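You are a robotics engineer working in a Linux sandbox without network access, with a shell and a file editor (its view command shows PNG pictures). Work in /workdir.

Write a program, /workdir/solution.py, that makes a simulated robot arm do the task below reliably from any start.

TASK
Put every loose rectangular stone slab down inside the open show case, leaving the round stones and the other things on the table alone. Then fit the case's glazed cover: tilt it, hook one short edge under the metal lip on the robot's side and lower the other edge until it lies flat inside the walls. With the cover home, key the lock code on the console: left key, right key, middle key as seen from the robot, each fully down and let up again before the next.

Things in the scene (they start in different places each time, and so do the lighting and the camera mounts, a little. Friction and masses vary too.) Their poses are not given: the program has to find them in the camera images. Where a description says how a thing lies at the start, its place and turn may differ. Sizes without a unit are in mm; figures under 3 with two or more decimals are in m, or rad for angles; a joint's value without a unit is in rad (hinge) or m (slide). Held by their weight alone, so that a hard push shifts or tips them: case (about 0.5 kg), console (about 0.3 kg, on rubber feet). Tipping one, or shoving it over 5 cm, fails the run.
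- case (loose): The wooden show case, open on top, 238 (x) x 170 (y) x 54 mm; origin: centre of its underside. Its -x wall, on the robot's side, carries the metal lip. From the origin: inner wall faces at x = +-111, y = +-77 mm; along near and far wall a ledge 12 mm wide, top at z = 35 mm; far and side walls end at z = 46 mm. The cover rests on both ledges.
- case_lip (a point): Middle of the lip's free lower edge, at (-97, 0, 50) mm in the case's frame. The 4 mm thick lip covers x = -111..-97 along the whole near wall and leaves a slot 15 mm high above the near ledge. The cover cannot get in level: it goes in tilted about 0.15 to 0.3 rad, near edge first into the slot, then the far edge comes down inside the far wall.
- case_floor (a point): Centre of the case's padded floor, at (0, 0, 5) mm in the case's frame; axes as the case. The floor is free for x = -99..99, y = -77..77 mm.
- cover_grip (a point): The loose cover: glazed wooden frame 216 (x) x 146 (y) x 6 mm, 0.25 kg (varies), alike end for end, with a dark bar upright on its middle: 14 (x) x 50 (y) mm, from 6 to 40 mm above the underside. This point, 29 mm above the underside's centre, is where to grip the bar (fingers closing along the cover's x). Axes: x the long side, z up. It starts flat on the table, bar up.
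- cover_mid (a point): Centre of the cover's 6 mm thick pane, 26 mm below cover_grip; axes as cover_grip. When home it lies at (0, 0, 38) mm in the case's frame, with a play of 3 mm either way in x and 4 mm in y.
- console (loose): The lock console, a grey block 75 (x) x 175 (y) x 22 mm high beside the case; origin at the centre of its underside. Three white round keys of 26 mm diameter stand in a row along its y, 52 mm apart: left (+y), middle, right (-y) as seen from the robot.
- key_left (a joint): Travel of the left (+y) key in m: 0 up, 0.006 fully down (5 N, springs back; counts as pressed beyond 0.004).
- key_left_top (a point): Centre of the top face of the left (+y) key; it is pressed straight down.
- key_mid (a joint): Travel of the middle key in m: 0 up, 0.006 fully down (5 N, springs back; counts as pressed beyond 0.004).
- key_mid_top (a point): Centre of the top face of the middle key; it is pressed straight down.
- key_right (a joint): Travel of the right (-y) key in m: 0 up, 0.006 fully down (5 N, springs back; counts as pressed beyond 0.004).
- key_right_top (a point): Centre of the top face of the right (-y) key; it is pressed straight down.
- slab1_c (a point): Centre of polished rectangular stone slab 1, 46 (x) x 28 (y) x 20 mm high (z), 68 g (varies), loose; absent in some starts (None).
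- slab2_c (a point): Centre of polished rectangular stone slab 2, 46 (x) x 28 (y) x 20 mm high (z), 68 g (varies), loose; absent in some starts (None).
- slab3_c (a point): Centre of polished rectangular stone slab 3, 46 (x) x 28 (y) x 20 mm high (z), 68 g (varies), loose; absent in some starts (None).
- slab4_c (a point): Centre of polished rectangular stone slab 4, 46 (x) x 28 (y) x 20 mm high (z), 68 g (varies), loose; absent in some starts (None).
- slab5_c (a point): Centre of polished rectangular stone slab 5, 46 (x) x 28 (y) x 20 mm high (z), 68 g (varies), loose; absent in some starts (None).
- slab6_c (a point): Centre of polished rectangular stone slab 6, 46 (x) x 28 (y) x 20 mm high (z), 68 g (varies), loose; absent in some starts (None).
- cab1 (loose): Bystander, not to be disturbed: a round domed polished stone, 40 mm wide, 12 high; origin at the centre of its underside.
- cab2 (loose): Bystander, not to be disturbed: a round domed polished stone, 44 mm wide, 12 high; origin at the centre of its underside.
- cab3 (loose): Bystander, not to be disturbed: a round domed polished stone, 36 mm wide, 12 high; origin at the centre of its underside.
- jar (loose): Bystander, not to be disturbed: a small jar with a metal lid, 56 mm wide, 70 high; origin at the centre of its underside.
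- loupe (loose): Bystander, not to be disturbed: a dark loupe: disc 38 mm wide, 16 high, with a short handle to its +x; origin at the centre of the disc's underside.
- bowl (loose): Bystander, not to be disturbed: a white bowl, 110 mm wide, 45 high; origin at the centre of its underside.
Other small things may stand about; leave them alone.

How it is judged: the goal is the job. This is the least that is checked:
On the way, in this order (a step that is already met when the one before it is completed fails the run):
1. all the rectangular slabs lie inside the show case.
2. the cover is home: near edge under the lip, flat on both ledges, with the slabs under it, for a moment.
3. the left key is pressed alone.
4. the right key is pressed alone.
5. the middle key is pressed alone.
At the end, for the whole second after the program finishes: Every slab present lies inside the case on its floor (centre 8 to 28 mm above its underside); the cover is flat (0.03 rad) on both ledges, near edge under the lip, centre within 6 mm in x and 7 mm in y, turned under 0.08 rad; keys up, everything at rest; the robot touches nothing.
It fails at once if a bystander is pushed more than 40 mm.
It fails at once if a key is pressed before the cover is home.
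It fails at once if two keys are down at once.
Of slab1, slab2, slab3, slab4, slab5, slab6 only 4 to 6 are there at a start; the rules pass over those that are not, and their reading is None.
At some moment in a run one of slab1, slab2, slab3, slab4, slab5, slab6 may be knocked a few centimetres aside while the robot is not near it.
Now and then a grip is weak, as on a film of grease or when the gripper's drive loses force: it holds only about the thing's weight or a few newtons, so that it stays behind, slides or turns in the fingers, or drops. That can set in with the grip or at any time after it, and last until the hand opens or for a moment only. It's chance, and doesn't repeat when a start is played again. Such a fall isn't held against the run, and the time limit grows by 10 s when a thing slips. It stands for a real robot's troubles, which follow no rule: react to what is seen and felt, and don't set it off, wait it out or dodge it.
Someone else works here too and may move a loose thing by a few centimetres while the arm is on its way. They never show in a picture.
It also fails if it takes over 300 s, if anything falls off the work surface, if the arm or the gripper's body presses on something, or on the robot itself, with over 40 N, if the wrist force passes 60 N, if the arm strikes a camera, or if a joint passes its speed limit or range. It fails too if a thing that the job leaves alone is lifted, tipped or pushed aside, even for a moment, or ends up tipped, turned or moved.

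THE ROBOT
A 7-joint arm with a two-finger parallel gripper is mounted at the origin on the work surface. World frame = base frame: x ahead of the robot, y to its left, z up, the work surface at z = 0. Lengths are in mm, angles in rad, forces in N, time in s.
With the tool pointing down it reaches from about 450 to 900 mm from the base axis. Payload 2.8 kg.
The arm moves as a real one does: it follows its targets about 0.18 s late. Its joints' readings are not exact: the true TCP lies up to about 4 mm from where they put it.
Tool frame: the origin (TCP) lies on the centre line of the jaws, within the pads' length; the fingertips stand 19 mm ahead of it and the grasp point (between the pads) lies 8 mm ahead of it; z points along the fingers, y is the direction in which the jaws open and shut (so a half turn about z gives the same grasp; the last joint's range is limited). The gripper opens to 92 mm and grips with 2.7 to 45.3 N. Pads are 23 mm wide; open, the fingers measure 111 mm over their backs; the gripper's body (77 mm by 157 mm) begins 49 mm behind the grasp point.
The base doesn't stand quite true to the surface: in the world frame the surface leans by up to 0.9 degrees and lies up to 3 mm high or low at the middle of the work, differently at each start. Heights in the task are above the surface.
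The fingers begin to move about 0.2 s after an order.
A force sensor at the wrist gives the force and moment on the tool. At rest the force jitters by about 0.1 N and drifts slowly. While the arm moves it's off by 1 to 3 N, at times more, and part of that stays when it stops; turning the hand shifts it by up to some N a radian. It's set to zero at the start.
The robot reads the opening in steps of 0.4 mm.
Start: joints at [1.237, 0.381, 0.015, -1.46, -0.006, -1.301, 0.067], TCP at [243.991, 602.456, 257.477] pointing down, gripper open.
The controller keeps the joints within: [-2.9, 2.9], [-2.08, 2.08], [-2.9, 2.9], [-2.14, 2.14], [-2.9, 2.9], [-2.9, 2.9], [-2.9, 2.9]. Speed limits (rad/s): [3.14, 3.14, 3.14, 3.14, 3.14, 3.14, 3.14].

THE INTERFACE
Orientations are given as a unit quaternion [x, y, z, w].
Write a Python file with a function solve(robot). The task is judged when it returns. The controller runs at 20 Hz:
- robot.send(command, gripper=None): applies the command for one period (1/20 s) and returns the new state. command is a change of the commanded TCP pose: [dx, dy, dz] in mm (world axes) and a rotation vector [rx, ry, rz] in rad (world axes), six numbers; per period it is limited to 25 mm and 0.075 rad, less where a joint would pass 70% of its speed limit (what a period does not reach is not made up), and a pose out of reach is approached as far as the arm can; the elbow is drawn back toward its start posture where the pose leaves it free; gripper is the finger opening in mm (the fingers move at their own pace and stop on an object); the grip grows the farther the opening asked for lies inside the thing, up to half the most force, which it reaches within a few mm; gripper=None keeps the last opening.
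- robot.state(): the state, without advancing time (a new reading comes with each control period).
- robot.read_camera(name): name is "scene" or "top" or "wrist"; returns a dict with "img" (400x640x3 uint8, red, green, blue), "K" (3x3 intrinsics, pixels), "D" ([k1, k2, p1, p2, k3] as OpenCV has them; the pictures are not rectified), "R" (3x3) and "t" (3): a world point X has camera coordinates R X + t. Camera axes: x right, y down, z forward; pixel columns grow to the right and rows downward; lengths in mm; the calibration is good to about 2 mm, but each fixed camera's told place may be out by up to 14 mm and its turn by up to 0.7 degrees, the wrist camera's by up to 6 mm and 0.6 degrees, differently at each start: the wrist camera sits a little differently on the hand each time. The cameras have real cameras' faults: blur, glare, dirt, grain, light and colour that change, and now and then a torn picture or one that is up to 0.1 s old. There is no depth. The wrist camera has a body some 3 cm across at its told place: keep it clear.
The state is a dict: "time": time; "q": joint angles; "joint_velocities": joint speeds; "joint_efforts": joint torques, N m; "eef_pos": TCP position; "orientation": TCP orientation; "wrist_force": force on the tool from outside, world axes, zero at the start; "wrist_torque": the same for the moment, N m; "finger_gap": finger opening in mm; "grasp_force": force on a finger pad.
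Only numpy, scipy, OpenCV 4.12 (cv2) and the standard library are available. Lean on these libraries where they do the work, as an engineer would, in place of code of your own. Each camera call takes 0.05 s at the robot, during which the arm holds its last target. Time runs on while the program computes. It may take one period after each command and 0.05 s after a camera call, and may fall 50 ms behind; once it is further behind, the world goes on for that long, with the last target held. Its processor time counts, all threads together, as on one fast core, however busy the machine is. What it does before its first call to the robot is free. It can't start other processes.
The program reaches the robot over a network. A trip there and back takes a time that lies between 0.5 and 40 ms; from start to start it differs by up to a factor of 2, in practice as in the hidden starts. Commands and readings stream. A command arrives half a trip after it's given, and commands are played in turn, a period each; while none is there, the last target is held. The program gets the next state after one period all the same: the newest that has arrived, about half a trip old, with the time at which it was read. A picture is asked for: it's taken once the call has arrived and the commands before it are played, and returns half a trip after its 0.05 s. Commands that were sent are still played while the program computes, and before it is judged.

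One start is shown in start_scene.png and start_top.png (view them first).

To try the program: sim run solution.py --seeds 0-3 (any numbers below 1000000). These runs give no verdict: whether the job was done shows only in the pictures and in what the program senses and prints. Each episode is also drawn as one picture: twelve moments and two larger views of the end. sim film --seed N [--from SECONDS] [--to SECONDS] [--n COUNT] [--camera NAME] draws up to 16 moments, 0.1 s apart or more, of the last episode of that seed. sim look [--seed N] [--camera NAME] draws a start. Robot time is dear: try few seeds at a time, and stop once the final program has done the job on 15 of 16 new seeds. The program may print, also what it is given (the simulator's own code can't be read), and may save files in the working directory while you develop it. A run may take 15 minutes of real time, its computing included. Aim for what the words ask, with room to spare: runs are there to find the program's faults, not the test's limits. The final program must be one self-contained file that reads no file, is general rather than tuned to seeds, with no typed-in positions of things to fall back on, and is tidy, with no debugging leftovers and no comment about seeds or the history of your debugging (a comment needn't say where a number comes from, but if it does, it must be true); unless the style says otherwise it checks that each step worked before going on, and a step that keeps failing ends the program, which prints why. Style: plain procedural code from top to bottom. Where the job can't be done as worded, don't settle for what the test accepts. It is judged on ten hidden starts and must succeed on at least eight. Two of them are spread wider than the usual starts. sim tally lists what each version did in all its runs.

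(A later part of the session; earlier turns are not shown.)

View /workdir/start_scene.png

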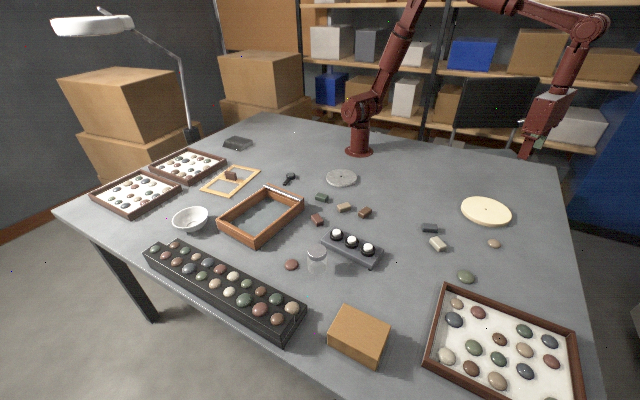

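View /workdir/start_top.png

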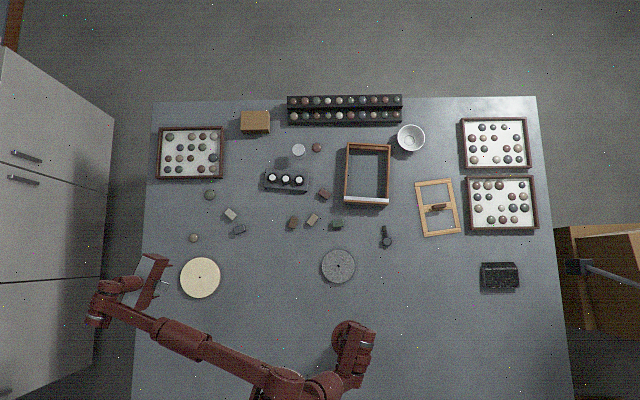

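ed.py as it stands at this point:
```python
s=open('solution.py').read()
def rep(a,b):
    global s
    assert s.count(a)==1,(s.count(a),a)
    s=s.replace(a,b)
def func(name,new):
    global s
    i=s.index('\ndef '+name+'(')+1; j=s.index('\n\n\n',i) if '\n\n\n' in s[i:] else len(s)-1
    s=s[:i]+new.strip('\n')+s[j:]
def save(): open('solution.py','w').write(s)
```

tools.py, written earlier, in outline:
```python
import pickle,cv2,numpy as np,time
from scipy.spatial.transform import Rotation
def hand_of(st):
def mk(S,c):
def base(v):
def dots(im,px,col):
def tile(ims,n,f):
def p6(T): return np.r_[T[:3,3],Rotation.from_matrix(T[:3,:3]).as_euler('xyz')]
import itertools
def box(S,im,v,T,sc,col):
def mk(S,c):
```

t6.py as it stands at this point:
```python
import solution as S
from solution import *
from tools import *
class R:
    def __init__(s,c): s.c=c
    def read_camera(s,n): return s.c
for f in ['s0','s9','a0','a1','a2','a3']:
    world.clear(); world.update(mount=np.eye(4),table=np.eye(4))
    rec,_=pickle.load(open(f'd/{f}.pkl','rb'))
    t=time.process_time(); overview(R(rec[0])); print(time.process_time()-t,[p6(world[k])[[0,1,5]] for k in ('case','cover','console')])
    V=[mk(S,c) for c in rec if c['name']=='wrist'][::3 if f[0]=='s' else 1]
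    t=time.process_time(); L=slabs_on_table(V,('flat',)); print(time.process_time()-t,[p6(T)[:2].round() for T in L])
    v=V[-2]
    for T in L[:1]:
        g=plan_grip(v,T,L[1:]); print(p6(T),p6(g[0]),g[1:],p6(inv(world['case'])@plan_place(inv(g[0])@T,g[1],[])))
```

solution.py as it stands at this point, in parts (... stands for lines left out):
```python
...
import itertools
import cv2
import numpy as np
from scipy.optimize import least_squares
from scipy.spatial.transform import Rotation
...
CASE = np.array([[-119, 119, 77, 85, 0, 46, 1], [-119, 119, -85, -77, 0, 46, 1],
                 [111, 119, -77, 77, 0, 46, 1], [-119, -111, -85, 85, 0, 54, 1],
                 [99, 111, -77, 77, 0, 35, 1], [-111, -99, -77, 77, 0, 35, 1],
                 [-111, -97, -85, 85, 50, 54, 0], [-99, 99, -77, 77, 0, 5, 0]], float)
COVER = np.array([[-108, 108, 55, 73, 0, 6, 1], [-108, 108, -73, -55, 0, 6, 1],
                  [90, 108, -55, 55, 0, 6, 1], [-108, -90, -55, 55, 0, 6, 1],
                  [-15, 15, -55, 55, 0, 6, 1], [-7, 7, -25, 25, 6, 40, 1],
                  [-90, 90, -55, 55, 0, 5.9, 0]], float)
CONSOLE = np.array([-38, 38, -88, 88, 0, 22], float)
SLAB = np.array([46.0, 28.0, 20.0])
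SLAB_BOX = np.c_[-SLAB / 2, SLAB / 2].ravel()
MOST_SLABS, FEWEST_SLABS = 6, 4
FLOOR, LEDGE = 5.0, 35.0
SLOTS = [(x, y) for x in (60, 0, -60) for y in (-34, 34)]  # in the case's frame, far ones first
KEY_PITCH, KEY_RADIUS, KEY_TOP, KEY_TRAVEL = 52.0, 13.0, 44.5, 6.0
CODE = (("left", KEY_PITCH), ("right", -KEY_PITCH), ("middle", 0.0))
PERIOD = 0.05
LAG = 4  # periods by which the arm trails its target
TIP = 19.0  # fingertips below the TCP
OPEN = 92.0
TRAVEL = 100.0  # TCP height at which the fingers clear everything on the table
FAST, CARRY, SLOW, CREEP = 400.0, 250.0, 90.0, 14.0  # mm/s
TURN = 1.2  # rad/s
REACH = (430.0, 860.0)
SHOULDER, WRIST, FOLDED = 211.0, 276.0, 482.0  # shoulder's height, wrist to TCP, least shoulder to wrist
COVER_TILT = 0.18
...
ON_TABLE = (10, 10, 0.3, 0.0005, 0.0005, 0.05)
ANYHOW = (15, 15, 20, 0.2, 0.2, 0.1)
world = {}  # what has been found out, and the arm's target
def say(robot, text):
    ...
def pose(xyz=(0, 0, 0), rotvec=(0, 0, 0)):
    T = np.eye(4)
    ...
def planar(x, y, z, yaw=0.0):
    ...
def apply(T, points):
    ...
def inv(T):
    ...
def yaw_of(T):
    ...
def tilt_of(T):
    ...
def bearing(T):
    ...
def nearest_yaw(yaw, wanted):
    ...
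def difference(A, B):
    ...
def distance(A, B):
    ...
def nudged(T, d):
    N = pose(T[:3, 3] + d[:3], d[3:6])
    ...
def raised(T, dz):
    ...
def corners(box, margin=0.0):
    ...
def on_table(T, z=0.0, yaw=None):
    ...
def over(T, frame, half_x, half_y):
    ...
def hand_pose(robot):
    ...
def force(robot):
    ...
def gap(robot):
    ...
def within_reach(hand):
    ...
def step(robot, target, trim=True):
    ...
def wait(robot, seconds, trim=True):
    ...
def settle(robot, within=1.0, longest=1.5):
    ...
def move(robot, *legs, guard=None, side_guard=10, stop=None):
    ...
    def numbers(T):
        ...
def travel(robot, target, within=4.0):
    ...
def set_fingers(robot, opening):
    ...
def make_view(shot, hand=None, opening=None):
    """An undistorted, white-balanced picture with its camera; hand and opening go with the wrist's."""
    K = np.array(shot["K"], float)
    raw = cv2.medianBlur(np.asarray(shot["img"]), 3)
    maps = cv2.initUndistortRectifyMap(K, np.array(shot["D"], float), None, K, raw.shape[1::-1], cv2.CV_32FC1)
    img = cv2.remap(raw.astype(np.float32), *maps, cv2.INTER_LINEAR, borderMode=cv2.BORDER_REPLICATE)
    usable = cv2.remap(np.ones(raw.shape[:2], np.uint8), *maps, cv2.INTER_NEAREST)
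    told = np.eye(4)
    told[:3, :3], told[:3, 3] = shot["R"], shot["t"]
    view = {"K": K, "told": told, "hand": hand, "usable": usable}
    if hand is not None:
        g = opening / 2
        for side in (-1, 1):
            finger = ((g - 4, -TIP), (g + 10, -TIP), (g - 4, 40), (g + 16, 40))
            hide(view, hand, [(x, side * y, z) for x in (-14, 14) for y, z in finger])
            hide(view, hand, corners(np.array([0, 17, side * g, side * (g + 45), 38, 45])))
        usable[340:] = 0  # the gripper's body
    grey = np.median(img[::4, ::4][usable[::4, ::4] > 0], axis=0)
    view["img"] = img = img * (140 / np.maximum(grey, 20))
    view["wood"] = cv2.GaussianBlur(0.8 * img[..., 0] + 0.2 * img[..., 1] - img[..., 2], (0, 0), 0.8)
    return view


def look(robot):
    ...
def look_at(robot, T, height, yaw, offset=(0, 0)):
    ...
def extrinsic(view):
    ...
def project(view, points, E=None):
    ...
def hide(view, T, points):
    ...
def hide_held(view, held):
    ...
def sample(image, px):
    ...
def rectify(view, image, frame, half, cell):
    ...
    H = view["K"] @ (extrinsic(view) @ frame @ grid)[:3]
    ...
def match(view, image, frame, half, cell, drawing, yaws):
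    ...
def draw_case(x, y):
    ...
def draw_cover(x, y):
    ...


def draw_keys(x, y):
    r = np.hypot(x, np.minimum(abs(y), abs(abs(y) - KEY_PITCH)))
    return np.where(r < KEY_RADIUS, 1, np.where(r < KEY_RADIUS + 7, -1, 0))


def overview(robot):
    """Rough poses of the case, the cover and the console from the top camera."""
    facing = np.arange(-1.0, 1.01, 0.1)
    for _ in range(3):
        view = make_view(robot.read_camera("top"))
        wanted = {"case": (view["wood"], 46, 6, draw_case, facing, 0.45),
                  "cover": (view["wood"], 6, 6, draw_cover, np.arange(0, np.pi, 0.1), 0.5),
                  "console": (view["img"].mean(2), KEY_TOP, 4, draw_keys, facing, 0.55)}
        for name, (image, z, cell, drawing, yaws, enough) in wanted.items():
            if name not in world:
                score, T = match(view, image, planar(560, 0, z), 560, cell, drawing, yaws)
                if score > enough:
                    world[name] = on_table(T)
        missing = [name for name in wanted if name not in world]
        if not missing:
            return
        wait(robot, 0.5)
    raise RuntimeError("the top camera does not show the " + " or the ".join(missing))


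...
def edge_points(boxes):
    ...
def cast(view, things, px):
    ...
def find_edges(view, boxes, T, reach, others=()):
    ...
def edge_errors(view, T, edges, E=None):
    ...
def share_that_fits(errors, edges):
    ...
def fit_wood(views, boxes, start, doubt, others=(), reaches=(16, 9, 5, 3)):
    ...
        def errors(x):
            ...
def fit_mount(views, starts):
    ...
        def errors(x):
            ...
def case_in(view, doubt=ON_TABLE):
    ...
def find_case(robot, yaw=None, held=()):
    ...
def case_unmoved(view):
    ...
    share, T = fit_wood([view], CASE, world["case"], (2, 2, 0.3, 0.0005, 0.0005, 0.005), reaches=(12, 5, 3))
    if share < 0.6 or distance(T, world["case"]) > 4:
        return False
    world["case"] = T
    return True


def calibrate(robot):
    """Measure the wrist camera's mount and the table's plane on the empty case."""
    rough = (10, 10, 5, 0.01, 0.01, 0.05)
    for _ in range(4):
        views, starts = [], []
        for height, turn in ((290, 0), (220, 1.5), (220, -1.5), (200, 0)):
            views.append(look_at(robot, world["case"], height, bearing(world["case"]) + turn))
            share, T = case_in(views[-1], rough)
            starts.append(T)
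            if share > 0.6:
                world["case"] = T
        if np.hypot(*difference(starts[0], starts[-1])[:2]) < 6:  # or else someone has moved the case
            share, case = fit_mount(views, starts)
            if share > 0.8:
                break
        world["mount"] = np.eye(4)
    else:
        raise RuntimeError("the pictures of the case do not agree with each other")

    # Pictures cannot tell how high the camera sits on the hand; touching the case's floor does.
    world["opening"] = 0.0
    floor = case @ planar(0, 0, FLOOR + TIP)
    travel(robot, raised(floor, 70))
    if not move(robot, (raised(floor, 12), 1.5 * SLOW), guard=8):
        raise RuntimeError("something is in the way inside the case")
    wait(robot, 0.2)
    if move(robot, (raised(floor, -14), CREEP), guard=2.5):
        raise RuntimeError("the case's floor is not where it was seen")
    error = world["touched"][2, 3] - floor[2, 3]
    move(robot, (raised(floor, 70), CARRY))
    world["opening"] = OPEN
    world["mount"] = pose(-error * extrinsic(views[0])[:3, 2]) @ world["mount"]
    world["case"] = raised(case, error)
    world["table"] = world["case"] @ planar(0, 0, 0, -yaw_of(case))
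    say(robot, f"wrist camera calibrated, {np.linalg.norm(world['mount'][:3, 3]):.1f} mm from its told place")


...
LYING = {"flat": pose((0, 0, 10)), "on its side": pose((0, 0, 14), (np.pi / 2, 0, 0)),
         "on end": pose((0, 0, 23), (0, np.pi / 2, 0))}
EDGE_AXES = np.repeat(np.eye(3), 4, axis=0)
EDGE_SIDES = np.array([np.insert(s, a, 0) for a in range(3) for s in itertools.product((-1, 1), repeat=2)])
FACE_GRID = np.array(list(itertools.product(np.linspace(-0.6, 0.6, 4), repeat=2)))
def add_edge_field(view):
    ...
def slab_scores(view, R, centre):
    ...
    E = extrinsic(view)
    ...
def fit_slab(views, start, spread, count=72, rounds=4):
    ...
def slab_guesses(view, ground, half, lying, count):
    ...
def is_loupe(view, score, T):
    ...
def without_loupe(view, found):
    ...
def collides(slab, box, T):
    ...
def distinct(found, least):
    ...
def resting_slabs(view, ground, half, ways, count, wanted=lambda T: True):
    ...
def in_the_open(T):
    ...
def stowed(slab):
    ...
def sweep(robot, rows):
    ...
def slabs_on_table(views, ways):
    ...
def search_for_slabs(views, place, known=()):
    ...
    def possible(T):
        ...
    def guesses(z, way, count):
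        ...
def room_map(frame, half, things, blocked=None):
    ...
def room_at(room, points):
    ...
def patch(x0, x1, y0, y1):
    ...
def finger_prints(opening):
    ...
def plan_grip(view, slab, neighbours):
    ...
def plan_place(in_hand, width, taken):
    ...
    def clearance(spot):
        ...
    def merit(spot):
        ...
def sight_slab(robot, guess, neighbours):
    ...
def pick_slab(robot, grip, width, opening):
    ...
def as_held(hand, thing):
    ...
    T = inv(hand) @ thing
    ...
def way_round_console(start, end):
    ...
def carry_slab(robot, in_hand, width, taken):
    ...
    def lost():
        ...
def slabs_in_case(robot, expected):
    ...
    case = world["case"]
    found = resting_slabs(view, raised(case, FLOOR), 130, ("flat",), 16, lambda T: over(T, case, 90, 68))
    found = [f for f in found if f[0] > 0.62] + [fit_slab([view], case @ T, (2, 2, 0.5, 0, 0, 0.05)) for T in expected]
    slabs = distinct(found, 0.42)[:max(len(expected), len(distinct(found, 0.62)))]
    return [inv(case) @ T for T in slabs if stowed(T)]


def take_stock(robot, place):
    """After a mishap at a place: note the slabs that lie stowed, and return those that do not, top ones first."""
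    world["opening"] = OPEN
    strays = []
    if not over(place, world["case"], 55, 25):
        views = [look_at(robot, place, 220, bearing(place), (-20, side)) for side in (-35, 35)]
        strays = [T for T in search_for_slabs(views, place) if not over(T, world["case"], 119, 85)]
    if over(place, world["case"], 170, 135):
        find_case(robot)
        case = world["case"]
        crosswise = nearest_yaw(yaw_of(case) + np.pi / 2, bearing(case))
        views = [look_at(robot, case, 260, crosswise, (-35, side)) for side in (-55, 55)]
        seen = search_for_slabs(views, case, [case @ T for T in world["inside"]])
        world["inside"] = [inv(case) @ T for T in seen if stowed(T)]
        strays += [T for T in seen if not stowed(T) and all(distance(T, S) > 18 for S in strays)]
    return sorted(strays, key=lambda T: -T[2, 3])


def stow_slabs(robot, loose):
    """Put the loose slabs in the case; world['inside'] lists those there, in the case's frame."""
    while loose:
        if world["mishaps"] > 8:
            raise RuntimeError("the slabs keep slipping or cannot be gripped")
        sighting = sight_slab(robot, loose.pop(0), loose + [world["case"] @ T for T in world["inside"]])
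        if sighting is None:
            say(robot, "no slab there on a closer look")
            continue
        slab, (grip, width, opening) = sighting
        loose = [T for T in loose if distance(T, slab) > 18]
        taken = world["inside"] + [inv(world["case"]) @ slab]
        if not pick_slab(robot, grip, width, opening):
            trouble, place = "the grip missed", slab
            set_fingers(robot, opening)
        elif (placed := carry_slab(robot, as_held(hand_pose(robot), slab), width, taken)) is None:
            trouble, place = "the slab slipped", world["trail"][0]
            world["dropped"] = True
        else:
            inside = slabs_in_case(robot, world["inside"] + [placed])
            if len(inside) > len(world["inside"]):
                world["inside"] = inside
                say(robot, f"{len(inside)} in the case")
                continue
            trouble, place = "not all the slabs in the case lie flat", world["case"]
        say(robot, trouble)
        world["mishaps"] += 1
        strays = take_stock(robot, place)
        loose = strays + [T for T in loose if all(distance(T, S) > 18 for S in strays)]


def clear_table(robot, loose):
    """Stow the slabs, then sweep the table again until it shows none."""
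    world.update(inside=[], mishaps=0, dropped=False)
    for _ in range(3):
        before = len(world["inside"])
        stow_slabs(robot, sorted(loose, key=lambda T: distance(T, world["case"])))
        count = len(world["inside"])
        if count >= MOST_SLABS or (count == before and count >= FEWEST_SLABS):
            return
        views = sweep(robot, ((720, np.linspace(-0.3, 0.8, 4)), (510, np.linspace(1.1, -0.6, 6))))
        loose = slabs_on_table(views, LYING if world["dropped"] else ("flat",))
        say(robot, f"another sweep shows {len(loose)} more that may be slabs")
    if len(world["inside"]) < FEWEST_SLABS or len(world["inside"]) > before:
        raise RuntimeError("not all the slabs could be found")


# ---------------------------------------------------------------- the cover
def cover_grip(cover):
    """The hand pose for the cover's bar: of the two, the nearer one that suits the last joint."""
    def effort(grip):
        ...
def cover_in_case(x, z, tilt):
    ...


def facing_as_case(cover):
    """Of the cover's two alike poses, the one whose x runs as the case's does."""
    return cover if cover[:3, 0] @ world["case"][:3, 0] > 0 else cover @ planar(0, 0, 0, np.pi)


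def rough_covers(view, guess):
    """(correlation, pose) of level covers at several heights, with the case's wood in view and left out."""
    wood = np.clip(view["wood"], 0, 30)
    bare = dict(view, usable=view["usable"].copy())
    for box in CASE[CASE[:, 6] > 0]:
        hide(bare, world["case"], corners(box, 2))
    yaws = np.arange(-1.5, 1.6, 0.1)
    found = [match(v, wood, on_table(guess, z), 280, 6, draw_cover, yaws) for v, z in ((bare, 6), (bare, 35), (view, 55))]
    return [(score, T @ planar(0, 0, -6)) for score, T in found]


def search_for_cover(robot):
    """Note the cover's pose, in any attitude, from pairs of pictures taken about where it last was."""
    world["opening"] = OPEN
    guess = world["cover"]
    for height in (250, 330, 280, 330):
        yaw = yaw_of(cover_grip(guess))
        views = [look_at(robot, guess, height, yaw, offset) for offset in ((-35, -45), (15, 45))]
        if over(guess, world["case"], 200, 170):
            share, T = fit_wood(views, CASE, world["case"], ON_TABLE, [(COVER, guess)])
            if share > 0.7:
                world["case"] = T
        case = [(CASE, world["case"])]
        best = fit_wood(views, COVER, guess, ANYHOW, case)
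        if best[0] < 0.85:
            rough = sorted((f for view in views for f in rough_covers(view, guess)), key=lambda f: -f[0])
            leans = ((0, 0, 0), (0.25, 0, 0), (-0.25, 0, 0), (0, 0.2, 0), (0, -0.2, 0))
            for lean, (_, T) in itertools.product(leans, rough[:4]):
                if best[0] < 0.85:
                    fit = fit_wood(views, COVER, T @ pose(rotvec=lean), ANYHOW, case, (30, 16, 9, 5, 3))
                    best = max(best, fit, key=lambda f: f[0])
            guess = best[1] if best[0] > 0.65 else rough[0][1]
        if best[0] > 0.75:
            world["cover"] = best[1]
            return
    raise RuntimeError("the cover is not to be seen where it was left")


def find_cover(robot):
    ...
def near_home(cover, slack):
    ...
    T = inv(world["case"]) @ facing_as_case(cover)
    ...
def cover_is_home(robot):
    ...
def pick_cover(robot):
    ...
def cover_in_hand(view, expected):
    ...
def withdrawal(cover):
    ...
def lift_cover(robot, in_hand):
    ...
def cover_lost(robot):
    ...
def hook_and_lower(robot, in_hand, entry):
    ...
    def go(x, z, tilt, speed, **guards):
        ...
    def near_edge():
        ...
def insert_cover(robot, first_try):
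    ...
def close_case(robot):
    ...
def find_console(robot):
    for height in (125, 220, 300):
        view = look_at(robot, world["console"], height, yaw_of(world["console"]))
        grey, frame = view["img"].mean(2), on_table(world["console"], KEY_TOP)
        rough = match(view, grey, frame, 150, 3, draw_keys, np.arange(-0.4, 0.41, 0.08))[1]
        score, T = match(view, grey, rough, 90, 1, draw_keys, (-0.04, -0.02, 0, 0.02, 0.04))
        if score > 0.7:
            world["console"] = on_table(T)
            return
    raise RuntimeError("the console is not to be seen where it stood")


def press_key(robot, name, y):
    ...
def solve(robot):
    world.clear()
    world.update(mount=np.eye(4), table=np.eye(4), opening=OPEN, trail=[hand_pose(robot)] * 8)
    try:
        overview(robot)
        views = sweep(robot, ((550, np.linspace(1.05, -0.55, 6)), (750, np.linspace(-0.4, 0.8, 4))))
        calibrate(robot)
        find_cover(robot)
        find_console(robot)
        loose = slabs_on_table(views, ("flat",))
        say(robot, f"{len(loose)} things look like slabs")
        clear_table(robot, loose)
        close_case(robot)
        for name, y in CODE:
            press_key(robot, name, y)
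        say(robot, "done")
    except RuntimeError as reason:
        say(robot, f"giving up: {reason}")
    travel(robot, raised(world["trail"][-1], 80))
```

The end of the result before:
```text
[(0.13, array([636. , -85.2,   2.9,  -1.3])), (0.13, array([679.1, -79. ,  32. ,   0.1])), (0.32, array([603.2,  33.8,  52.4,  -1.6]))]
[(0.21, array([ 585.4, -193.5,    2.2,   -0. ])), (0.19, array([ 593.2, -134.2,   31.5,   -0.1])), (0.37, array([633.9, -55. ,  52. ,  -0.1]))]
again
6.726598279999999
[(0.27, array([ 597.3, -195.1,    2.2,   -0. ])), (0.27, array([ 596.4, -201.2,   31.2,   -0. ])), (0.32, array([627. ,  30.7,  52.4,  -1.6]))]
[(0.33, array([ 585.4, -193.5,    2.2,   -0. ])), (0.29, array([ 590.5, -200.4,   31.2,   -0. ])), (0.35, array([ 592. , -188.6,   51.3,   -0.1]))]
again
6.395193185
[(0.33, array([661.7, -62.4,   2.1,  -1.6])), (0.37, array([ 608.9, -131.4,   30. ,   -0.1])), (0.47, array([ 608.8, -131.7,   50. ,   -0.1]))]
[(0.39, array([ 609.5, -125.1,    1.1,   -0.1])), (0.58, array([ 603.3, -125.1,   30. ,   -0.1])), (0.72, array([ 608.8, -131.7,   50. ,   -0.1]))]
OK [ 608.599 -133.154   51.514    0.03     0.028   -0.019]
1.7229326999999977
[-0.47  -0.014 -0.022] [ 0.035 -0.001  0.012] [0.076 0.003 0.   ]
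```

```bash
cd /workdir; python3 - <<'E'
from ed import *
rep('''            rough = sorted((f for view in views for f in rough_covers(view, guess)), key=lambda f: -f[0])
''','''            beside = [rough_cover(without_case(view), guess, z) for view in views for z in (6, 35)]
            rough = sorted(beside + [rough_cover(view, guess, 55) for view in views], key=lambda f: -f[0])
''')
rep("else rough[0][1]","else max(beside, key=lambda f: f[0])[1]")
func('rough_covers','''
def without_case(view):
    view = dict(view, usable=view["usable"].copy())
    for box in CASE[CASE[:, 6] > 0]:
        hide(view, world["case"], corners(box, 2))
    return view


def rough_cover(view, guess, z):
    """The best match for a level cover with its top at height z: correlation, pose."""
    wood = np.clip(view["wood"], 0, 30)  # so that pale wood counts as much as dark
    score, T = match(view, wood, on_table(guess, z), 280, 6, draw_cover, np.arange(-1.5, 1.6, 0.1))
    return score, T @ planar(0, 0, -6)
''')
func('overview','''
def overview(top, sweep_views):
    """Note rough poses of the case, the cover and the console: from the top picture, else the sweep."""
    facing = np.arange(-1.0, 1.01, 0.1)
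    for name, layer, z, cell, drawing, yaws, enough in (
            ("case", "wood", 46, 6, draw_case, facing, 0.45),
            ("cover", "wood", 6, 6, draw_cover, np.arange(0, np.pi, 0.1), 0.55),
            ("console", "grey", KEY_TOP, 4, draw_keys, facing, 0.65)):
        found = [match(top, top[layer], planar(560, 0, z), 560, cell, drawing, yaws)]
        if found[0][0] < enough:
            found += [match(v, v[layer], on_table(v["hand"], z, 0), 300, cell, drawing, yaws) for v in sweep_views]
        score, T = max(found, key=lambda f: f[0])
        if score < 0.75 * enough:
            raise RuntimeError(f"no camera shows the {name}")
        world[name] = on_table(T)
''')
rep('''    view["wood"] = cv2''','''    view["grey"] = img.mean(2)
    view["wood"] = cv2''')
rep('''    grey = np.median(img[::4, ::4][usable[::4, ::4] > 0], axis=0)
    view["img"] = img = img * (140 / np.maximum(grey, 20))''','''    typical = np.median(img[::4, ::4][usable[::4, ::4] > 0], axis=0)
    view["img"] = img = img * (140 / np.maximum(typical, 20))''')
rep('''        grey, frame = view["img"].mean(2), on_table(world["console"], KEY_TOP)
        rough = match(view, grey, frame, 150, 3, draw_keys, np.arange(-0.4, 0.41, 0.08))[1]
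        score, T = match(view, grey, rough,''','''        frame = on_table(world["console"], KEY_TOP)
        rough = match(view, view["grey"], frame, 150, 3, draw_keys, np.arange(-0.4, 0.41, 0.08))[1]
        score, T = match(view, view["grey"], rough,''')
rep('''        overview(robot)
''','''        top = make_view(robot.read_camera("top"))
''')
rep('''        calibrate(robot)
''','''        overview(top, views)
        calibrate(robot)
''')
func('clear_table','''
def clear_table(robot, loose):
    """Stow the slabs, then sweep the table again until it yields no more."""
    world.update(inside=[], most_inside=0, mishaps=0, dropped=False)
    for _ in range(5):
        before = world["most_inside"]
        stow_slabs(robot, sorted(loose, key=lambda T: distance(T, world["case"])))
        if len(world["inside"]) >= MOST_SLABS or world["most_inside"] == before >= FEWEST_SLABS:
            return
        views = sweep(robot, ((720, np.linspace(-0.3, 0.8, 4)), (510, np.linspace(1.1, -0.6, 6))))
        loose = slabs_on_table(views, LYING if world["dropped"] else ("flat",))
        say(robot, f"another sweep shows {len(loose)} more that may be slabs")
    raise RuntimeError("not all the slabs could be found")
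''')
rep('''                world["inside"] = inside
''','''                note_inside(inside)
''')
rep('''world["inside"] = [inv(case) @ T for T in seen if stowed(T)]''','''note_inside([inv(case) @ T for T in seen if stowed(T)])''')
rep('''def take_stock(''','''def note_inside(slabs):
    world.update(inside=slabs, most_inside=max(world["most_inside"], len(slabs)))


def take_stock(''')
save()
E
cat > t6.py <<'E'
import solution as S
from solution import *
from tools import *
for n in (0,3,8,9,11):
    rec,_,calls=load(n); V=[mk(S,c) for c in rec[:11]]
    print([round(k[4][0],2) for k in calls[:3]])
    for blind in (0,1):
        if blind: V[0]['wood']*=0; V[0]['grey']*=0
        overview(V[0],V[1:]); print('  ',[p6(world[k])[[0,1,5]].round(1) for k in ('case','cover','console')])
E
python3 t6.py; python3 -m pyflakes solution.py; awk 'length>120{print FILENAME": "FNR}' solution.py; sed -n '440,1300p' solution.py
```

```text
[0.68, 0.87, 0.84]
   [array([624. , -32. ,  -0.2]), array([ 546. , -320. ,    0.2]), array([628. , 272. ,   0.1])]
   [array([615.5, -30.3,  -0.1]), array([ 540.6, -317.4,    0.2]), array([615.6, 265.7,   0.2])]
[0.73, 0.88, 0.85]
   [array([528., -20.,  -0.]), array([ 600. , -320. ,    2.6]), array([516. , 264. ,  -0.1])]
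   [array([524.5, -10.9,  -0. ]), array([ 594.9, -311. ,    2.6]), array([517.2, 275. ,  -0.1])]
[0.71, 0.88, 0.86]
   [array([600. ,  46. ,   0.1]), array([ 396. , -332. ,    2.8]), array([612., 296.,  -0.])]
   [array([597.1,  54.3,   0.1]), array([ 392.1, -318.7,    2.8]), array([611.6, 302.3,  -0. ])]
[0.68, 0.81, 0.89]
   [array([642. , -26. ,   0.1]), array([ 504. , -302. ,    0.9]), array([628. , 276. ,   0.2])]
   [array([629.9, -38.9,   0.1]), array([ 494.1, -313.1,    0.9]), array([619.8, 265.8,   0.2])]
[0.62, 0.68, 0.84]
   [array([618. ,  -8. ,  -0.1]), array([ 510. , -296. ,    0.2]), array([604. , 284. ,  -0.1])]
   [array([629.9, -13.4,  -0.1]), array([ 518. , -299.6,    0.2]), array([624.7, 280.4,  -0.1])]

def fit_wood(views, boxes, start, doubt, others=(), reaches=(16, 9, 5, 3)):
    """Fit a pose to the outline in the views: the share of the outline that fits, and the pose.

    A seventh unknown takes up the pixels by which glare makes the wood look wider.
    """
    d, doubt = np.zeros(7), np.array([*doubt, 0.7])
    for reach in reaches:
        edges = [find_edges(v, boxes, nudged(start, d * doubt), reach, others) for v in views]

        def errors(x):
            T = nudged(start, x * doubt)
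            return np.concatenate([edge_errors(v, T, e) for v, e in zip(views, edges)]) - x[6] * doubt[6]

        scale = max(reach / 4, 0.8)
        d = least_squares(lambda x: np.r_[errors(x) / scale, np.repeat(x, 25) / 4], d,
                          loss="cauchy", max_nfev=6).x
    return share_that_fits(errors(d), edges), nudged(start, d * doubt)


def fit_mount(views, starts):
    """Fit the wrist camera's mounting error and the case's pose together: share that fits, pose."""
    doubt = np.array([4, 4, 4, 0.006, 0.006, 0.006, 20, 20, 3, 0.01, 0.01, 0.05])
    d, case = np.zeros(12), starts[0]
    for _ in range(2):
        edges = [find_edges(v, CASE, T, 4) for v, T in zip(views, starts)]

        def errors(x):
            mount, T = nudged(np.eye(4), (x * doubt)[:6]), nudged(case, (x * doubt)[6:])
            return np.concatenate([edge_errors(v, T, e, mount @ v["told"]) for v, e in zip(views, edges)])

        d = least_squares(lambda x: np.r_[errors(x) / 1.5, np.repeat(x, 25) / 2], d,
                          loss="soft_l1", max_nfev=15).x
        world["mount"] = nudged(np.eye(4), (d * doubt)[:6])
        starts = [nudged(case, (d * doubt)[6:])] * len(views)
    return share_that_fits(errors(d), edges), starts[0]


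def case_in(view, doubt=ON_TABLE):
    """The case in a picture taken near where it last stood: share that fits, pose."""
    share, T = fit_wood([view], CASE, on_table(world["case"]), doubt)
    if share > 0.85:
        return share, T
    rough = match(view, view["wood"], on_table(world["case"], 46), 220, 4, draw_case, np.arange(-0.4, 0.41, 0.08))[1]
    fits = [(share, T), fit_wood([view], CASE, on_table(rough), doubt, reaches=(30, 16, 9, 5, 3))]
    fits.append(fit_wood([view], CASE, on_table(world["case"]), doubt, reaches=(50, 30, 16, 9, 5, 3)))
    return max(fits, key=lambda f: f[0])


def find_case(robot, yaw=None, held=()):
    """Look at the whole case, past any (box, pose in the hand) held, and note its pose; returns the picture."""
    for height in (250, 320, 280):
        view = look_at(robot, world["case"], height, yaw_of(world["case"]) if yaw is None else yaw)
        hide_held(view, held)
        share, T = case_in(view)
        if share > 0.65 and distance(T, world["case"]) < 90:
            world["case"] = T
            return view
    raise RuntimeError("the case is not to be seen where it stood")


def case_unmoved(view):
    """Check the case against a close picture that shows part of it, and refine its pose."""
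    share, T = fit_wood([view], CASE, world["case"], (2, 2, 0.3, 0.0005, 0.0005, 0.005), reaches=(12, 5, 3))
    if share < 0.6 or distance(T, world["case"]) > 4:
        return False
    world["case"] = T
    return True


def calibrate(robot):
    """Measure the wrist camera's mount and the table's plane on the empty case."""
    rough = (10, 10, 5, 0.01, 0.01, 0.05)
    for _ in range(4):
        views, starts = [], []
        for height, turn in ((290, 0), (220, 1.5), (220, -1.5), (200, 0)):
            views.append(look_at(robot, world["case"], height, bearing(world["case"]) + turn))
            share, T = case_in(views[-1], rough)
            starts.append(T)
            if share > 0.6:
                world["case"] = T
        if np.hypot(*difference(starts[0], starts[-1])[:2]) < 6:  # or else someone has moved the case
            share, case = fit_mount(views, starts)
            if share > 0.8:
                break
        world["mount"] = np.eye(4)
    else:
        raise RuntimeError("the pictures of the case do not agree with each other")

    # Pictures cannot tell how high the camera sits on the hand; touching the case's floor does.
    world["opening"] = 0.0
    floor = case @ planar(0, 0, FLOOR + TIP)
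    travel(robot, raised(floor, 70))
    if not move(robot, (raised(floor, 12), 1.5 * SLOW), guard=8):
        raise RuntimeError("something is in the way inside the case")
    wait(robot, 0.2)
    if move(robot, (raised(floor, -14), CREEP), guard=2.5):
        raise RuntimeError("the case's floor is not where it was seen")
    error = world["touched"][2, 3] - floor[2, 3]
    move(robot, (raised(floor, 70), CARRY))
    world["opening"] = OPEN
    world["mount"] = pose(-error * extrinsic(views[0])[:3, 2]) @ world["mount"]
    world["case"] = raised(case, error)
    world["table"] = world["case"] @ planar(0, 0, 0, -yaw_of(case))
    say(robot, f"wrist camera calibrated, {np.linalg.norm(world['mount'][:3, 3]):.1f} mm from its told place")


# ---------------------------------------------------------------- finding slabs
LYING = {"flat": pose((0, 0, 10)), "on its side": pose((0, 0, 14), (np.pi / 2, 0, 0)),
         "on end": pose((0, 0, 23), (0, np.pi / 2, 0))}
EDGE_AXES = np.repeat(np.eye(3), 4, axis=0)
EDGE_SIDES = np.array([np.insert(s, a, 0) for a in range(3) for s in itertools.product((-1, 1), repeat=2)])
FACE_GRID = np.array(list(itertools.product(np.linspace(-0.6, 0.6, 4), repeat=2)))


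def add_edge_field(view):
    """Add log brightness and colour, and per pixel an edge's clearness times cos, sin of twice its angle."""
    if "edges" in view:
        return
    r, g, b = cv2.split(np.log(view["img"] + 15))
    tones = cv2.GaussianBlur(cv2.merge([(r + g + b) / 3, 2.4 * (r - g), r + g - 2 * b]), (0, 0), 0.9)
    gx, gy = cv2.Sobel(tones, -1, 1, 0, scale=1 / 8), cv2.Sobel(tones, -1, 0, 1, scale=1 / 8)
    ones = np.ones((1, 3), np.float32)
    c, s = cv2.transform(gx * gx - gy * gy, ones), cv2.transform(2 * gx * gy, ones)
    square = np.hypot(c, s) + 1e-12
    strength = np.sqrt(square)
    clear = strength / (strength + 0.2 * cv2.GaussianBlur(strength, (0, 0), 4) + 0.014)
    gain = np.minimum(clear / 0.62, 1) ** 2 * view["usable"] / square
    view["tones"], view["edges"] = tones, cv2.merge([c * gain, s * gain, view["usable"].astype(np.float32)])


def slab_scores(view, R, centre):
    """How well each of many slab poses fits the picture, 0 to 1: all edges there and the top plain."""
    add_edge_field(view)
    E = extrinsic(view)
    R, centre = E[:3, :3] @ R, apply(E, centre)
    half = SLAB / 2 - 1.5  # the edges are rounded
    eye = -np.einsum("nij,ni->nj", R, centre)
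    up = abs(eye[0]).argmax()
    top = np.sign(eye[0, up])
    model = np.vstack([EDGE_SIDES - 0.8 * EDGE_AXES, EDGE_SIDES + 0.8 * EDGE_AXES, np.insert(FACE_GRID, up, top, 1)])
    p = ((model * half) @ R.transpose(0, 2, 1) + centre[:, None]) @ view["K"].T
    px = (p[..., :2] / p[..., 2:]).astype(np.float32)
    start, run = px[:, :12], px[:, 12:24] - px[:, :12]
    length = np.hypot(run[..., 0], run[..., 1]) + 1e-6
    field = sample(view["edges"], start[:, :, None] + np.linspace(0, 1, 7)[:, None] * run[:, :, None])
    c, s = (run[..., 1] ** 2 - run[..., 0] ** 2) / length ** 2, -2 * run[..., 0] * run[..., 1] / length ** 2
    clear = np.hypot(field[..., 0], field[..., 1]) + 1e-4
    aligned = np.maximum(field[..., 0] * c[..., None] + field[..., 1] * s[..., None], 0) / clear
    agree = (clear * aligned ** 6).sum(2) / np.maximum(field[..., 2].sum(2), 3)
    faces_seen = (eye[:, None] * EDGE_SIDES > half).sum(2)
    weight = np.array([0, 1, 0.6])[faces_seen] * length * np.where(EDGE_SIDES[:, up] == top, 1, 0.3)
    outline = np.exp((np.log(agree + 0.01) * weight).sum(1) / weight.sum(1))
    mottle = np.linalg.norm(sample(view["tones"], px[:, 24:]).std(1) * (0.4, 1, 1), axis=1)  # shadows may cross it
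    return outline / (1 + (mottle / 0.12) ** 2)


def fit_slab(views, start, spread, count=72, rounds=4):
    """Random search around a pose, narrowing on the best tries: score, pose."""
    rng = np.random.default_rng(0)
    mean, spread, best = np.zeros(6), np.array(spread, float), (0.0, start)
    for _ in range(rounds):
        d = mean + spread * rng.standard_normal((count, 6))
        d[0] = mean
        R = Rotation.from_rotvec(d[:, 3:]).as_matrix() @ start[:3, :3]
        scores = np.mean([slab_scores(v, R, start[:3, 3] + d[:, :3]) for v in views], axis=0)
        order = np.argsort(-scores)[:count // 12]
        if scores[order[0]] > best[0]:
            best = (scores[order[0]], nudged(start, d[order[0]]))
        mean, spread = d[order[:len(order) // 2]].mean(0), 0.7 * d[order].std(0) + 0.2 * spread
    return best


def slab_guesses(view, ground, half, lying, count):
    """Poses on a ground plane where the picture has edges like those of a slab's top face."""
    add_edge_field(view)
    cell, border = 2.0, 16
    size = abs(lying[:3, :3]) @ SLAB
    frame = ground @ planar(0, 0, size[2] - 1)
    field = cv2.GaussianBlur(rectify(view, view["edges"], frame, half, cell)[..., :2], (0, 0), 0.7)
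    n = len(field)
    field = np.pad(field, ((border, border), (border, border), (0, 0)))
    origin, ahead = project(view, apply(frame, [(0, 0, 0), (1, 0, 0)]))
    turn = np.arctan2(*(ahead - origin)[::-1])  # the frame's x axis as it runs in the picture
    yaws = np.arange(12) * np.pi / 12
    maps = np.zeros((len(yaws), n, n), np.float32)
    for total, yaw in zip(maps, yaws):
        agree = field @ np.float32([np.cos(2 * (turn - yaw)), np.sin(2 * (turn - yaw))])
        for k in (0, 1):
            edges = np.maximum(agree * (1 - 2 * k), 0)
            for sign in (-1, 1):
                side = np.zeros((7, 3))
                side[:, k], side[:, 1 - k] = sign * (size[k] / 2 - 1.5), np.linspace(-0.36, 0.36, 7) * size[1 - k]
                shifts = (apply(planar(0, 0, 0, yaw), side) / cell + border).round().astype(int)
                total += np.sqrt(sum(edges[r:r + n, c:c + n] for c, r, _ in shifts) / 7) / 4
    score, which = maps.max(0), maps.argmax(0)
    guesses = []
    for _ in range(count):
        _, top, _, (col, row) = cv2.minMaxLoc(score)
        if top > 0.45:
            guesses.append(ground @ planar(col * cell - half, row * cell - half, 0, yaws[which[row, col]]) @ lying)
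        cv2.circle(score, (col, row), 5, 0, -1)
    return guesses


def is_loupe(view, score, T):
    """Whether a would-be slab is the loupe's handle: dark, colourless and joined to a disc."""
    a = np.arange(24) * np.pi / 12
    ring = np.c_[np.cos(a), np.sin(a), 0 * a]
    top = np.median(sample(view["tones"], project(view, apply(on_table(T, 18), 5 * ring))), axis=0)
    around = np.median(sample(view["tones"], project(view, apply(on_table(T), 45 * ring))), axis=0)
    if score > 0.82 or top[0] - around[0] > -0.3 or np.hypot(*(top - around)[1:]) > 0.25:
        return False
    grid = np.mgrid[-52:53:2, -52:53:2, 0:1].reshape(3, -1).T
    centres = grid[abs(np.hypot(grid[:, 0], grid[:, 1]) - 39) < 13]
    px = project(view, apply(on_table(T, 14), centres[:, None] + 18.5 * ring))
    outward = px - px.mean(1, keepdims=True)
    twice = 2 * np.arctan2(outward[..., 1], outward[..., 0])
    field = sample(view["edges"], px)
    return (field[..., 0] * np.cos(twice) + field[..., 1] * np.sin(twice)).mean(1).max() > 0.55


def without_loupe(view, found):
    return [(score, T) for score, T in found if score > 0.3 and not is_loupe(view, score, T)]


def collides(slab, box, T):
    """Whether a slab at this pose would reach well into a box."""
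    core = np.array(list(itertools.product((-1, -0.5, 0, 0.5, 1), (-1, 0, 1), (-1, 0, 1)))) * (SLAB / 2 - 3.5)
    p = apply(inv(T) @ slab, core)
    return ((p > box[0:6:2]) & (p < box[1:6:2])).all(1).any()


def distinct(found, least):
    """Of (score, pose) pairs scoring over least, the best that can all be there together, best first."""
    kept = []
    for score, T in sorted(found, key=lambda f: -f[0]):
        if score > least and not any(collides(T, SLAB_BOX, K) for K in kept):
            # A gap or a shadow beside a slab borrows that slab's edge.
            beside = any(abs(T[2, 3] - K[2, 3]) < 8 and collides(T, SLAB_BOX + (-9, 9) * 3, K) for K in kept)
            if not beside or 0.75 * score > least:
                kept.append(T)
    return kept


def resting_slabs(view, ground, half, ways, count, wanted=lambda T: True):
    """(score, pose) of what may be slabs resting on a ground plane."""
    guesses = [T for way in ways for T in slab_guesses(view, ground, half, LYING[way], count) if wanted(T)]
    return [fit_slab([view], T, (2, 2, 0.7, 0, 0, 0.1)) for T in guesses]


def in_the_open(T):
    """Whether a place is within reach and not taken by the case, the cover or the console."""
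    taken = (("case", 124, 90), ("cover", 108, 73), ("console", 38, 88))
    return np.hypot(*T[:2, 3]) < 920 and not any(over(T, world[name], x, y) for name, x, y in taken)


def stowed(slab):
    """Whether a slab lies in the case, low enough for the cover."""
    top = apply(inv(world["case"]) @ slab, corners(SLAB_BOX))[:, 2].max()
    return over(slab, world["case"], 99, 77) and top < LEDGE + 1


def sweep(robot, rows):
    """Wrist pictures along arcs, each given as (radius, bearings)."""
    world["opening"] = OPEN
    views = []
    for radius, bearings in rows:
        for a in bearings:
            travel(robot, planar(radius * np.cos(a), radius * np.sin(a), 300, a), within=10)
            views.append(look(robot))
    return views


def slabs_on_table(views, ways):
    found = []
    for view in views:
        ground = on_table(view["hand"] @ planar(-20, 0, 0))
        found += without_loupe(view, resting_slabs(view, ground, 280, ways, 16, in_the_open))
    return distinct(found, 0.42)


def search_for_slabs(views, place, known=()):
    """Slabs in any attitude about a place, from two pictures: on the table, in or on the case."""
< truncated lines 300-530 >
... 55)]
        seen = search_for_slabs(views, case, [case @ T for T in world["inside"]])
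        note_inside([inv(case) @ T for T in seen if stowed(T)])
        strays += [T for T in seen if not stowed(T) and all(distance(T, S) > 18 for S in strays)]
    return sorted(strays, key=lambda T: -T[2, 3])


def stow_slabs(robot, loose):
    """Put the loose slabs in the case; world['inside'] lists those there, in the case's frame."""
    while loose:
        if world["mishaps"] > 8:
            raise RuntimeError("the slabs keep slipping or cannot be gripped")
        sighting = sight_slab(robot, loose.pop(0), loose + [world["case"] @ T for T in world["inside"]])
        if sighting is None:
            say(robot, "no slab there on a closer look")
            continue
        slab, (grip, width, opening) = sighting
        loose = [T for T in loose if distance(T, slab) > 18]
        taken = world["inside"] + [inv(world["case"]) @ slab]
        if not pick_slab(robot, grip, width, opening):
            trouble, place = "the grip missed", slab
            set_fingers(robot, opening)
        elif (placed := carry_slab(robot, as_held(hand_pose(robot), slab), width, taken)) is None:
            trouble, place = "the slab slipped", world["trail"][0]
            world["dropped"] = True
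        else:
            inside = slabs_in_case(robot, world["inside"] + [placed])
            if len(inside) > len(world["inside"]):
                note_inside(inside)
                say(robot, f"{len(inside)} in the case")
                continue
            trouble, place = "not all the slabs in the case lie flat", world["case"]
        say(robot, trouble)
        world["mishaps"] += 1
        strays = take_stock(robot, place)
        loose = strays + [T for T in loose if all(distance(T, S) > 18 for S in strays)]


def clear_table(robot, loose):
    """Stow the slabs, then sweep the table again until it yields no more."""
    world.update(inside=[], most_inside=0, mishaps=0, dropped=False)
    for _ in range(5):
        before = world["most_inside"]
        stow_slabs(robot, sorted(loose, key=lambda T: distance(T, world["case"])))
        if len(world["inside"]) >= MOST_SLABS or world["most_inside"] == before >= FEWEST_SLABS:
            return
        views = sweep(robot, ((720, np.linspace(-0.3, 0.8, 4)), (510, np.linspace(1.1, -0.6, 6))))
        loose = slabs_on_table(views, LYING if world["dropped"] else ("flat",))
        say(robot, f"another sweep shows {len(loose)} more that may be slabs")
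    raise RuntimeError("not all the slabs could be found")


# ---------------------------------------------------------------- the cover
def cover_grip(cover):
    """The hand pose for the cover's bar: of the two, the nearer one that suits the last joint."""
    def effort(grip):
        awkward = abs(yaw_of(grip) - bearing(grip)) > 2.1 or abs(yaw_of(grip)) > 2.4
        return abs(yaw_of(grip) - yaw_of(world["trail"][-1])) + 10 * awkward

    return min((cover @ planar(0, 0, 37, turn) for turn in (np.pi / 2, -np.pi / 2)), key=effort)


def cover_in_case(x, z, tilt):
    """The cover's pose with its near lower edge at (x, z) in the case and its far edge tilted up."""
    return world["case"] @ pose((x, 0, z), (0, -tilt, 0)) @ planar(108, 0, 0)


def facing_as_case(cover):
    """Of the cover's two alike poses, the one whose x runs as the case's does."""
    return cover if cover[:3, 0] @ world["case"][:3, 0] > 0 else cover @ planar(0, 0, 0, np.pi)


def without_case(view):
    view = dict(view, usable=view["usable"].copy())
    for box in CASE[CASE[:, 6] > 0]:
        hide(view, world["case"], corners(box, 2))
    return view


def rough_cover(view, guess, z):
    """The best match for a level cover with its top at height z: correlation, pose."""
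    wood = np.clip(view["wood"], 0, 30)  # so that pale wood counts as much as dark
    score, T = match(view, wood, on_table(guess, z), 280, 6, draw_cover, np.arange(-1.5, 1.6, 0.1))
    return score, T @ planar(0, 0, -6)


def search_for_cover(robot):
    """Note the cover's pose, in any attitude, from pairs of pictures taken about where it last was."""
    world["opening"] = OPEN
    guess = world["cover"]
    for height in (250, 330, 280, 330):
        yaw = yaw_of(cover_grip(guess))
        views = [look_at(robot, guess, height, yaw, offset) for offset in ((-35, -45), (15, 45))]
        if over(guess, world["case"], 200, 170):
            share, T = fit_wood(views, CASE, world["case"], ON_TABLE, [(COVER, guess)])
            if share > 0.7:
                world["case"] = T
        case = [(CASE, world["case"])]
        best = fit_wood(views, COVER, guess, ANYHOW, case)
        if best[0] < 0.85:
            beside = [rough_cover(without_case(view), guess, z) for view in views for z in (6, 35)]
            rough = sorted(beside + [rough_cover(view, guess, 55) for view in views], key=lambda f: -f[0])
            leans = ((0, 0, 0), (0.25, 0, 0), (-0.25, 0, 0), (0, 0.2, 0), (0, -0.2, 0))
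            for lean, (_, T) in itertools.product(leans, rough[:4]):
                if best[0] < 0.85:
                    fit = fit_wood(views, COVER, T @ pose(rotvec=lean), ANYHOW, case, (30, 16, 9, 5, 3))
                    best = max(best, fit, key=lambda f: f[0])
            guess = best[1] if best[0] > 0.65 else max(beside, key=lambda f: f[0])[1]
        if best[0] > 0.75:
            world["cover"] = best[1]
            return
    raise RuntimeError("the cover is not to be seen where it was left")


def find_cover(robot):
    """Note the cover's pose, expecting it flat on the table."""
    view = look_at(robot, world["cover"], 230, yaw_of(cover_grip(world["cover"])))
    rough = match(view, view["wood"], on_table(world["cover"], 6), 220, 4, draw_cover, np.arange(-0.5, 0.51, 0.07))[1]
    share, T = fit_wood([view], COVER, on_table(rough), (10, 10, 1.5, 0.002, 0.002, 0.05))
    world["cover"] = T
    if share < 0.75:
        search_for_cover(robot)


def near_home(cover, slack):
    """Whether a cover pose is within the case's play, give or take slack millimetres."""
    T = inv(world["case"]) @ facing_as_case(cover)
    x, y, z = T[:3, 3]
    return abs(x) < 3 + slack and abs(y) < 4 + slack and abs(z - LEDGE) < 1.5 + slack and tilt_of(T) < 0.025 * slack


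def cover_is_home(robot):
    """The cover must be seen inside the walls, and its bar be felt at the height the ledges give it."""
    if not near_home(world["cover"], 3.5):
        return False
    world["opening"] = 0.0
    bar = on_table(world["cover"], LEDGE + 40 + TIP, yaw_of(world["case"]))
    travel(robot, raised(bar, 35))
    if move(robot, (raised(bar, 10), SLOW), guard=6):
        move(robot, (raised(bar, -5), CREEP), guard=3)
    error = hand_pose(robot)[2, 3] - bar[2, 3]
    move(robot, (raised(bar, 35), CARRY))
    return abs(error) < 2.8


def pick_cover(robot):
    """Check the cover from just above its bar, then grip the bar; False if that did not work."""
    world["opening"] = 50.0
    travel(robot, cover_grip(world["cover"]) @ planar(-25, 0, 85), within=2)
    share, T = fit_wood([look(robot)], COVER, world["cover"], (3, 3, 1, 0.002, 0.002, 0.02), [(CASE, world["case"])])
    if share < 0.6:
        return False
    world["cover"] = T
    grip = cover_grip(T)
    move(robot, (grip @ planar(0, 0, 35), CARRY))
    settle(robot, 0.7)
    if not move(robot, (grip, SLOW / 2), guard=6):
        return False
    settle(robot, 0.5)
    set_fingers(robot, 0.0)
    return abs(gap(robot) - 14) < 4


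def cover_in_hand(view, expected):
    """How the cover hangs in the hand, and whether the picture shows that it has slid or turned."""
    start, behind = view["hand"] @ expected, [(CASE, world["case"])]
    share, T = fit_wood([view], COVER, start, (1, 1, 2, 0.01, 0.01, 0.01), behind, (9, 5, 3))
    for slide, turn in ((7, 0), (14, 0), (21, 0), (7, 0.15), (7, -0.15)):
        if share < 0.93:
            guess = view["hand"] @ pose((0, 0, -slide), (0, turn, 0)) @ expected
            fit = fit_wood([view], COVER, guess, (3, 3, 4, 0.06, 0.06, 0.02), behind)
            if fit[0] > max(share + 0.06, 0.85):
                share, T = fit
    change = difference(start, T)
    slipped = share > 0.75 and (np.linalg.norm(change[:3]) > 4 or np.linalg.norm(change[3:]) > 0.04)
    return inv(view["hand"]) @ nudged(start, change * (1 if slipped else 0.5 * share ** 2)), slipped


def withdrawal(cover):
    """Cover poses that tilt it and draw it clear if any of it lies under or just below the lip."""
    case = world["case"]
    points = apply(inv(case) @ cover, corners(np.array([-108, 108, -73, 73, 0, 0])))
    x, y, z = points[points[:, 0].argmin()]
    if not (-116 < x < -88 and abs(y) < 110 and z < 49):
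        return []
    slope = np.arctan2(points[points[:, 0].argmax(), 2] - z, np.ptp(points[:, 0]))
    pivot = pose((x, y, z + 2), (0, min(slope - COVER_TILT, 0), 0)) @ planar(-x, -y, -z)
    return [case @ planar(dx, 0, 0) @ pivot @ inv(case) @ cover for dx in (1, -84 - x)]


def lift_cover(robot, in_hand):
    """Lift the gripped cover to carrying height; False if it is lost."""
    freeing = [T @ inv(in_hand) for T in withdrawal(hand_pose(robot) @ in_hand)]
    start = (freeing or [world["trail"][-1]])[-1]
    up = raised(start, max(on_table(start, 112)[2, 3] - start[2, 3], 30))
    gentle = [(T, 2 * CREEP) for T in (*freeing, raised(start, 8))]
    return move(robot, *gentle, (up, SLOW), stop=lambda: cover_lost(robot))


def cover_lost(robot):
    return gap(robot) < 10


def hook_and_lower(robot, in_hand, entry):
    """Put the near edge into the slot at height entry and lay the cover down; False if it catches."""
    def go(x, z, tilt, speed, **guards):
        hand = cover_in_case(x, z, tilt) @ inv(in_hand)
        return move(robot, (hand, speed), stop=lambda: cover_lost(robot), **guards)

    def near_edge():
        return apply(inv(world["case"]) @ hand_pose(robot) @ in_hand, (-108, 0, 0))[0]

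    if not go(-85, 62, COVER_TILT, CARRY):
        return False
    settle(robot, 0.7)
    if not go(-85, entry, COVER_TILT, 2.5 * CREEP, guard=5):
        return False
    settle(robot, 0.5)
    if not go(-109, entry, COVER_TILT, 1.5 * CREEP, guard=6, side_guard=3.5) and near_edge() > -105:
        return False
    x = near_edge() + 0.5
    if all(go(x, LEDGE + 2, f * COVER_TILT, CREEP, guard=4) for f in (0.4, 0.0)):
        go(x, LEDGE - 4, 0.0, CREEP / 2, guard=3)
    return not cover_lost(robot) and near_home(hand_pose(robot) @ in_hand, 2.5)


def insert_cover(robot, first_try):
    """With the bar gripped: carry the cover over, fit it and let go, wherever it then is."""
    in_hand = as_held(hand_pose(robot), world["cover"])
    for entry in (LEDGE + 3.5, LEDGE + 6.5, LEDGE + 0.5, None):
        if not lift_cover(robot, in_hand):
            break
        # Hover where a side wall and the far wall show through the glass.
        in_hand = min(in_hand, in_hand @ planar(0, 0, 0, np.pi),
                      key=lambda T: abs(yaw_of(world["case"] @ inv(T)) - yaw_of(hand_pose(robot))))
        hover = world["case"] @ planar(25, 0, 74) @ inv(in_hand) @ planar(42, 0, 0)
        if not move(robot, (hover, CARRY), stop=lambda: cover_lost(robot)):
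            break
        settle(robot)
        view = look(robot)
        if cover_lost(robot):
            break
        in_hand, slipped = cover_in_hand(view, in_hand)
        held = [(box, in_hand) for box in COVER if box[6]]
        hide_held(view, held)
        if not case_unmoved(view):
            find_case(robot, yaw_of(hover), held)
        if entry is None or (slipped and first_try):
            say(robot, "resting the cover on the case to grip it afresh")
            rest = world["case"] @ pose((-6, 0, 46), (0, 0.06, 0)) @ inv(in_hand)
            move(robot, (raised(rest, 25), SLOW))
            move(robot, (raised(rest, -15), 2 * CREEP), guard=3)
            break
        if hook_and_lower(robot, in_hand, entry) or cover_lost(robot):
            break
        say(robot, "the cover caught on something")
    world["cover"] = hand_pose(robot) @ in_hand
    if cover_lost(robot):
        say(robot, "the cover slipped out of the fingers")
        world["cover"] = world["trail"][0] @ in_hand
    set_fingers(robot, 50.0)
    move(robot, (raised(world["trail"][-1], 40), 1.5 * SLOW))


def close_case(robot):
    find_cover(robot)
    for attempt in range(5):
        if pick_cover(robot):
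            insert_cover(robot, attempt == 0)
        else:
            say(robot, "the cover's bar was not gripped")
            set_fingers(robot, 50.0)
        search_for_cover(robot)
        if cover_is_home(robot):
            say(robot, "the cover is home")
            return
    raise RuntimeError("the cover will not go home")


# ---------------------------------------------------------------- the lock
def find_console(robot):
    for height in (125, 220, 300):
        view = look_at(robot, world["console"], height, yaw_of(world["console"]))
        frame = on_table(world["console"], KEY_TOP)
        rough = match(view, view["grey"], frame, 150, 3, draw_keys, np.arange(-0.4, 0.41, 0.08))[1]
        score, T = match(view, view["grey"], rough, 90, 1, draw_keys, (-0.04, -0.02, 0, 0.02, 0.04))
        if score > 0.7:
            world["console"] = on_table(T)
            return
    raise RuntimeError("the console is not to be seen where it stood")


def press_key(robot, name, y):
    """Press a key with the shut fingers until it bottoms, and check how deep that was."""
    world["opening"] = 0.0
    for _ in range(3):
        find_console(robot)
        key = world["console"] @ planar(0, y, KEY_TOP + TIP)
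        move(robot, (raised(key, 30), CARRY), (raised(key, 9), SLOW))
        settle(robot)
        bottomed = not move(robot, (raised(key, -KEY_TRAVEL - 7), CREEP), guard=9)
        depth = key[2, 3] - world["touched"][2, 3]
        move(robot, (raised(key, 25), SLOW))
        if bottomed and abs(depth - KEY_TRAVEL) < 4.5:
            say(robot, f"{name} key pressed")
            return
    raise RuntimeError(f"the {name} key does not go down")


# ---------------------------------------------------------------- the job
def solve(robot):
    world.clear()
    world.update(mount=np.eye(4), table=np.eye(4), opening=OPEN, trail=[hand_pose(robot)] * 8)
    try:
        top = make_view(robot.read_camera("top"))
        views = sweep(robot, ((550, np.linspace(1.05, -0.55, 6)), (750, np.linspace(-0.4, 0.8, 4))))
        overview(top, views)
        calibrate(robot)
        find_cover(robot)
        find_console(robot)
        loose = slabs_on_table(views, ("flat",))
        say(robot, f"{len(loose)} things look like slabs")
        clear_table(robot, loose)
        close_case(robot)
        for name, y in CODE:
            press_key(robot, name, y)
        say(robot, "done")
    except RuntimeError as reason:
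        say(robot, f"giving up: {reason}")
    travel(robot, raised(world["trail"][-1], 80))
```

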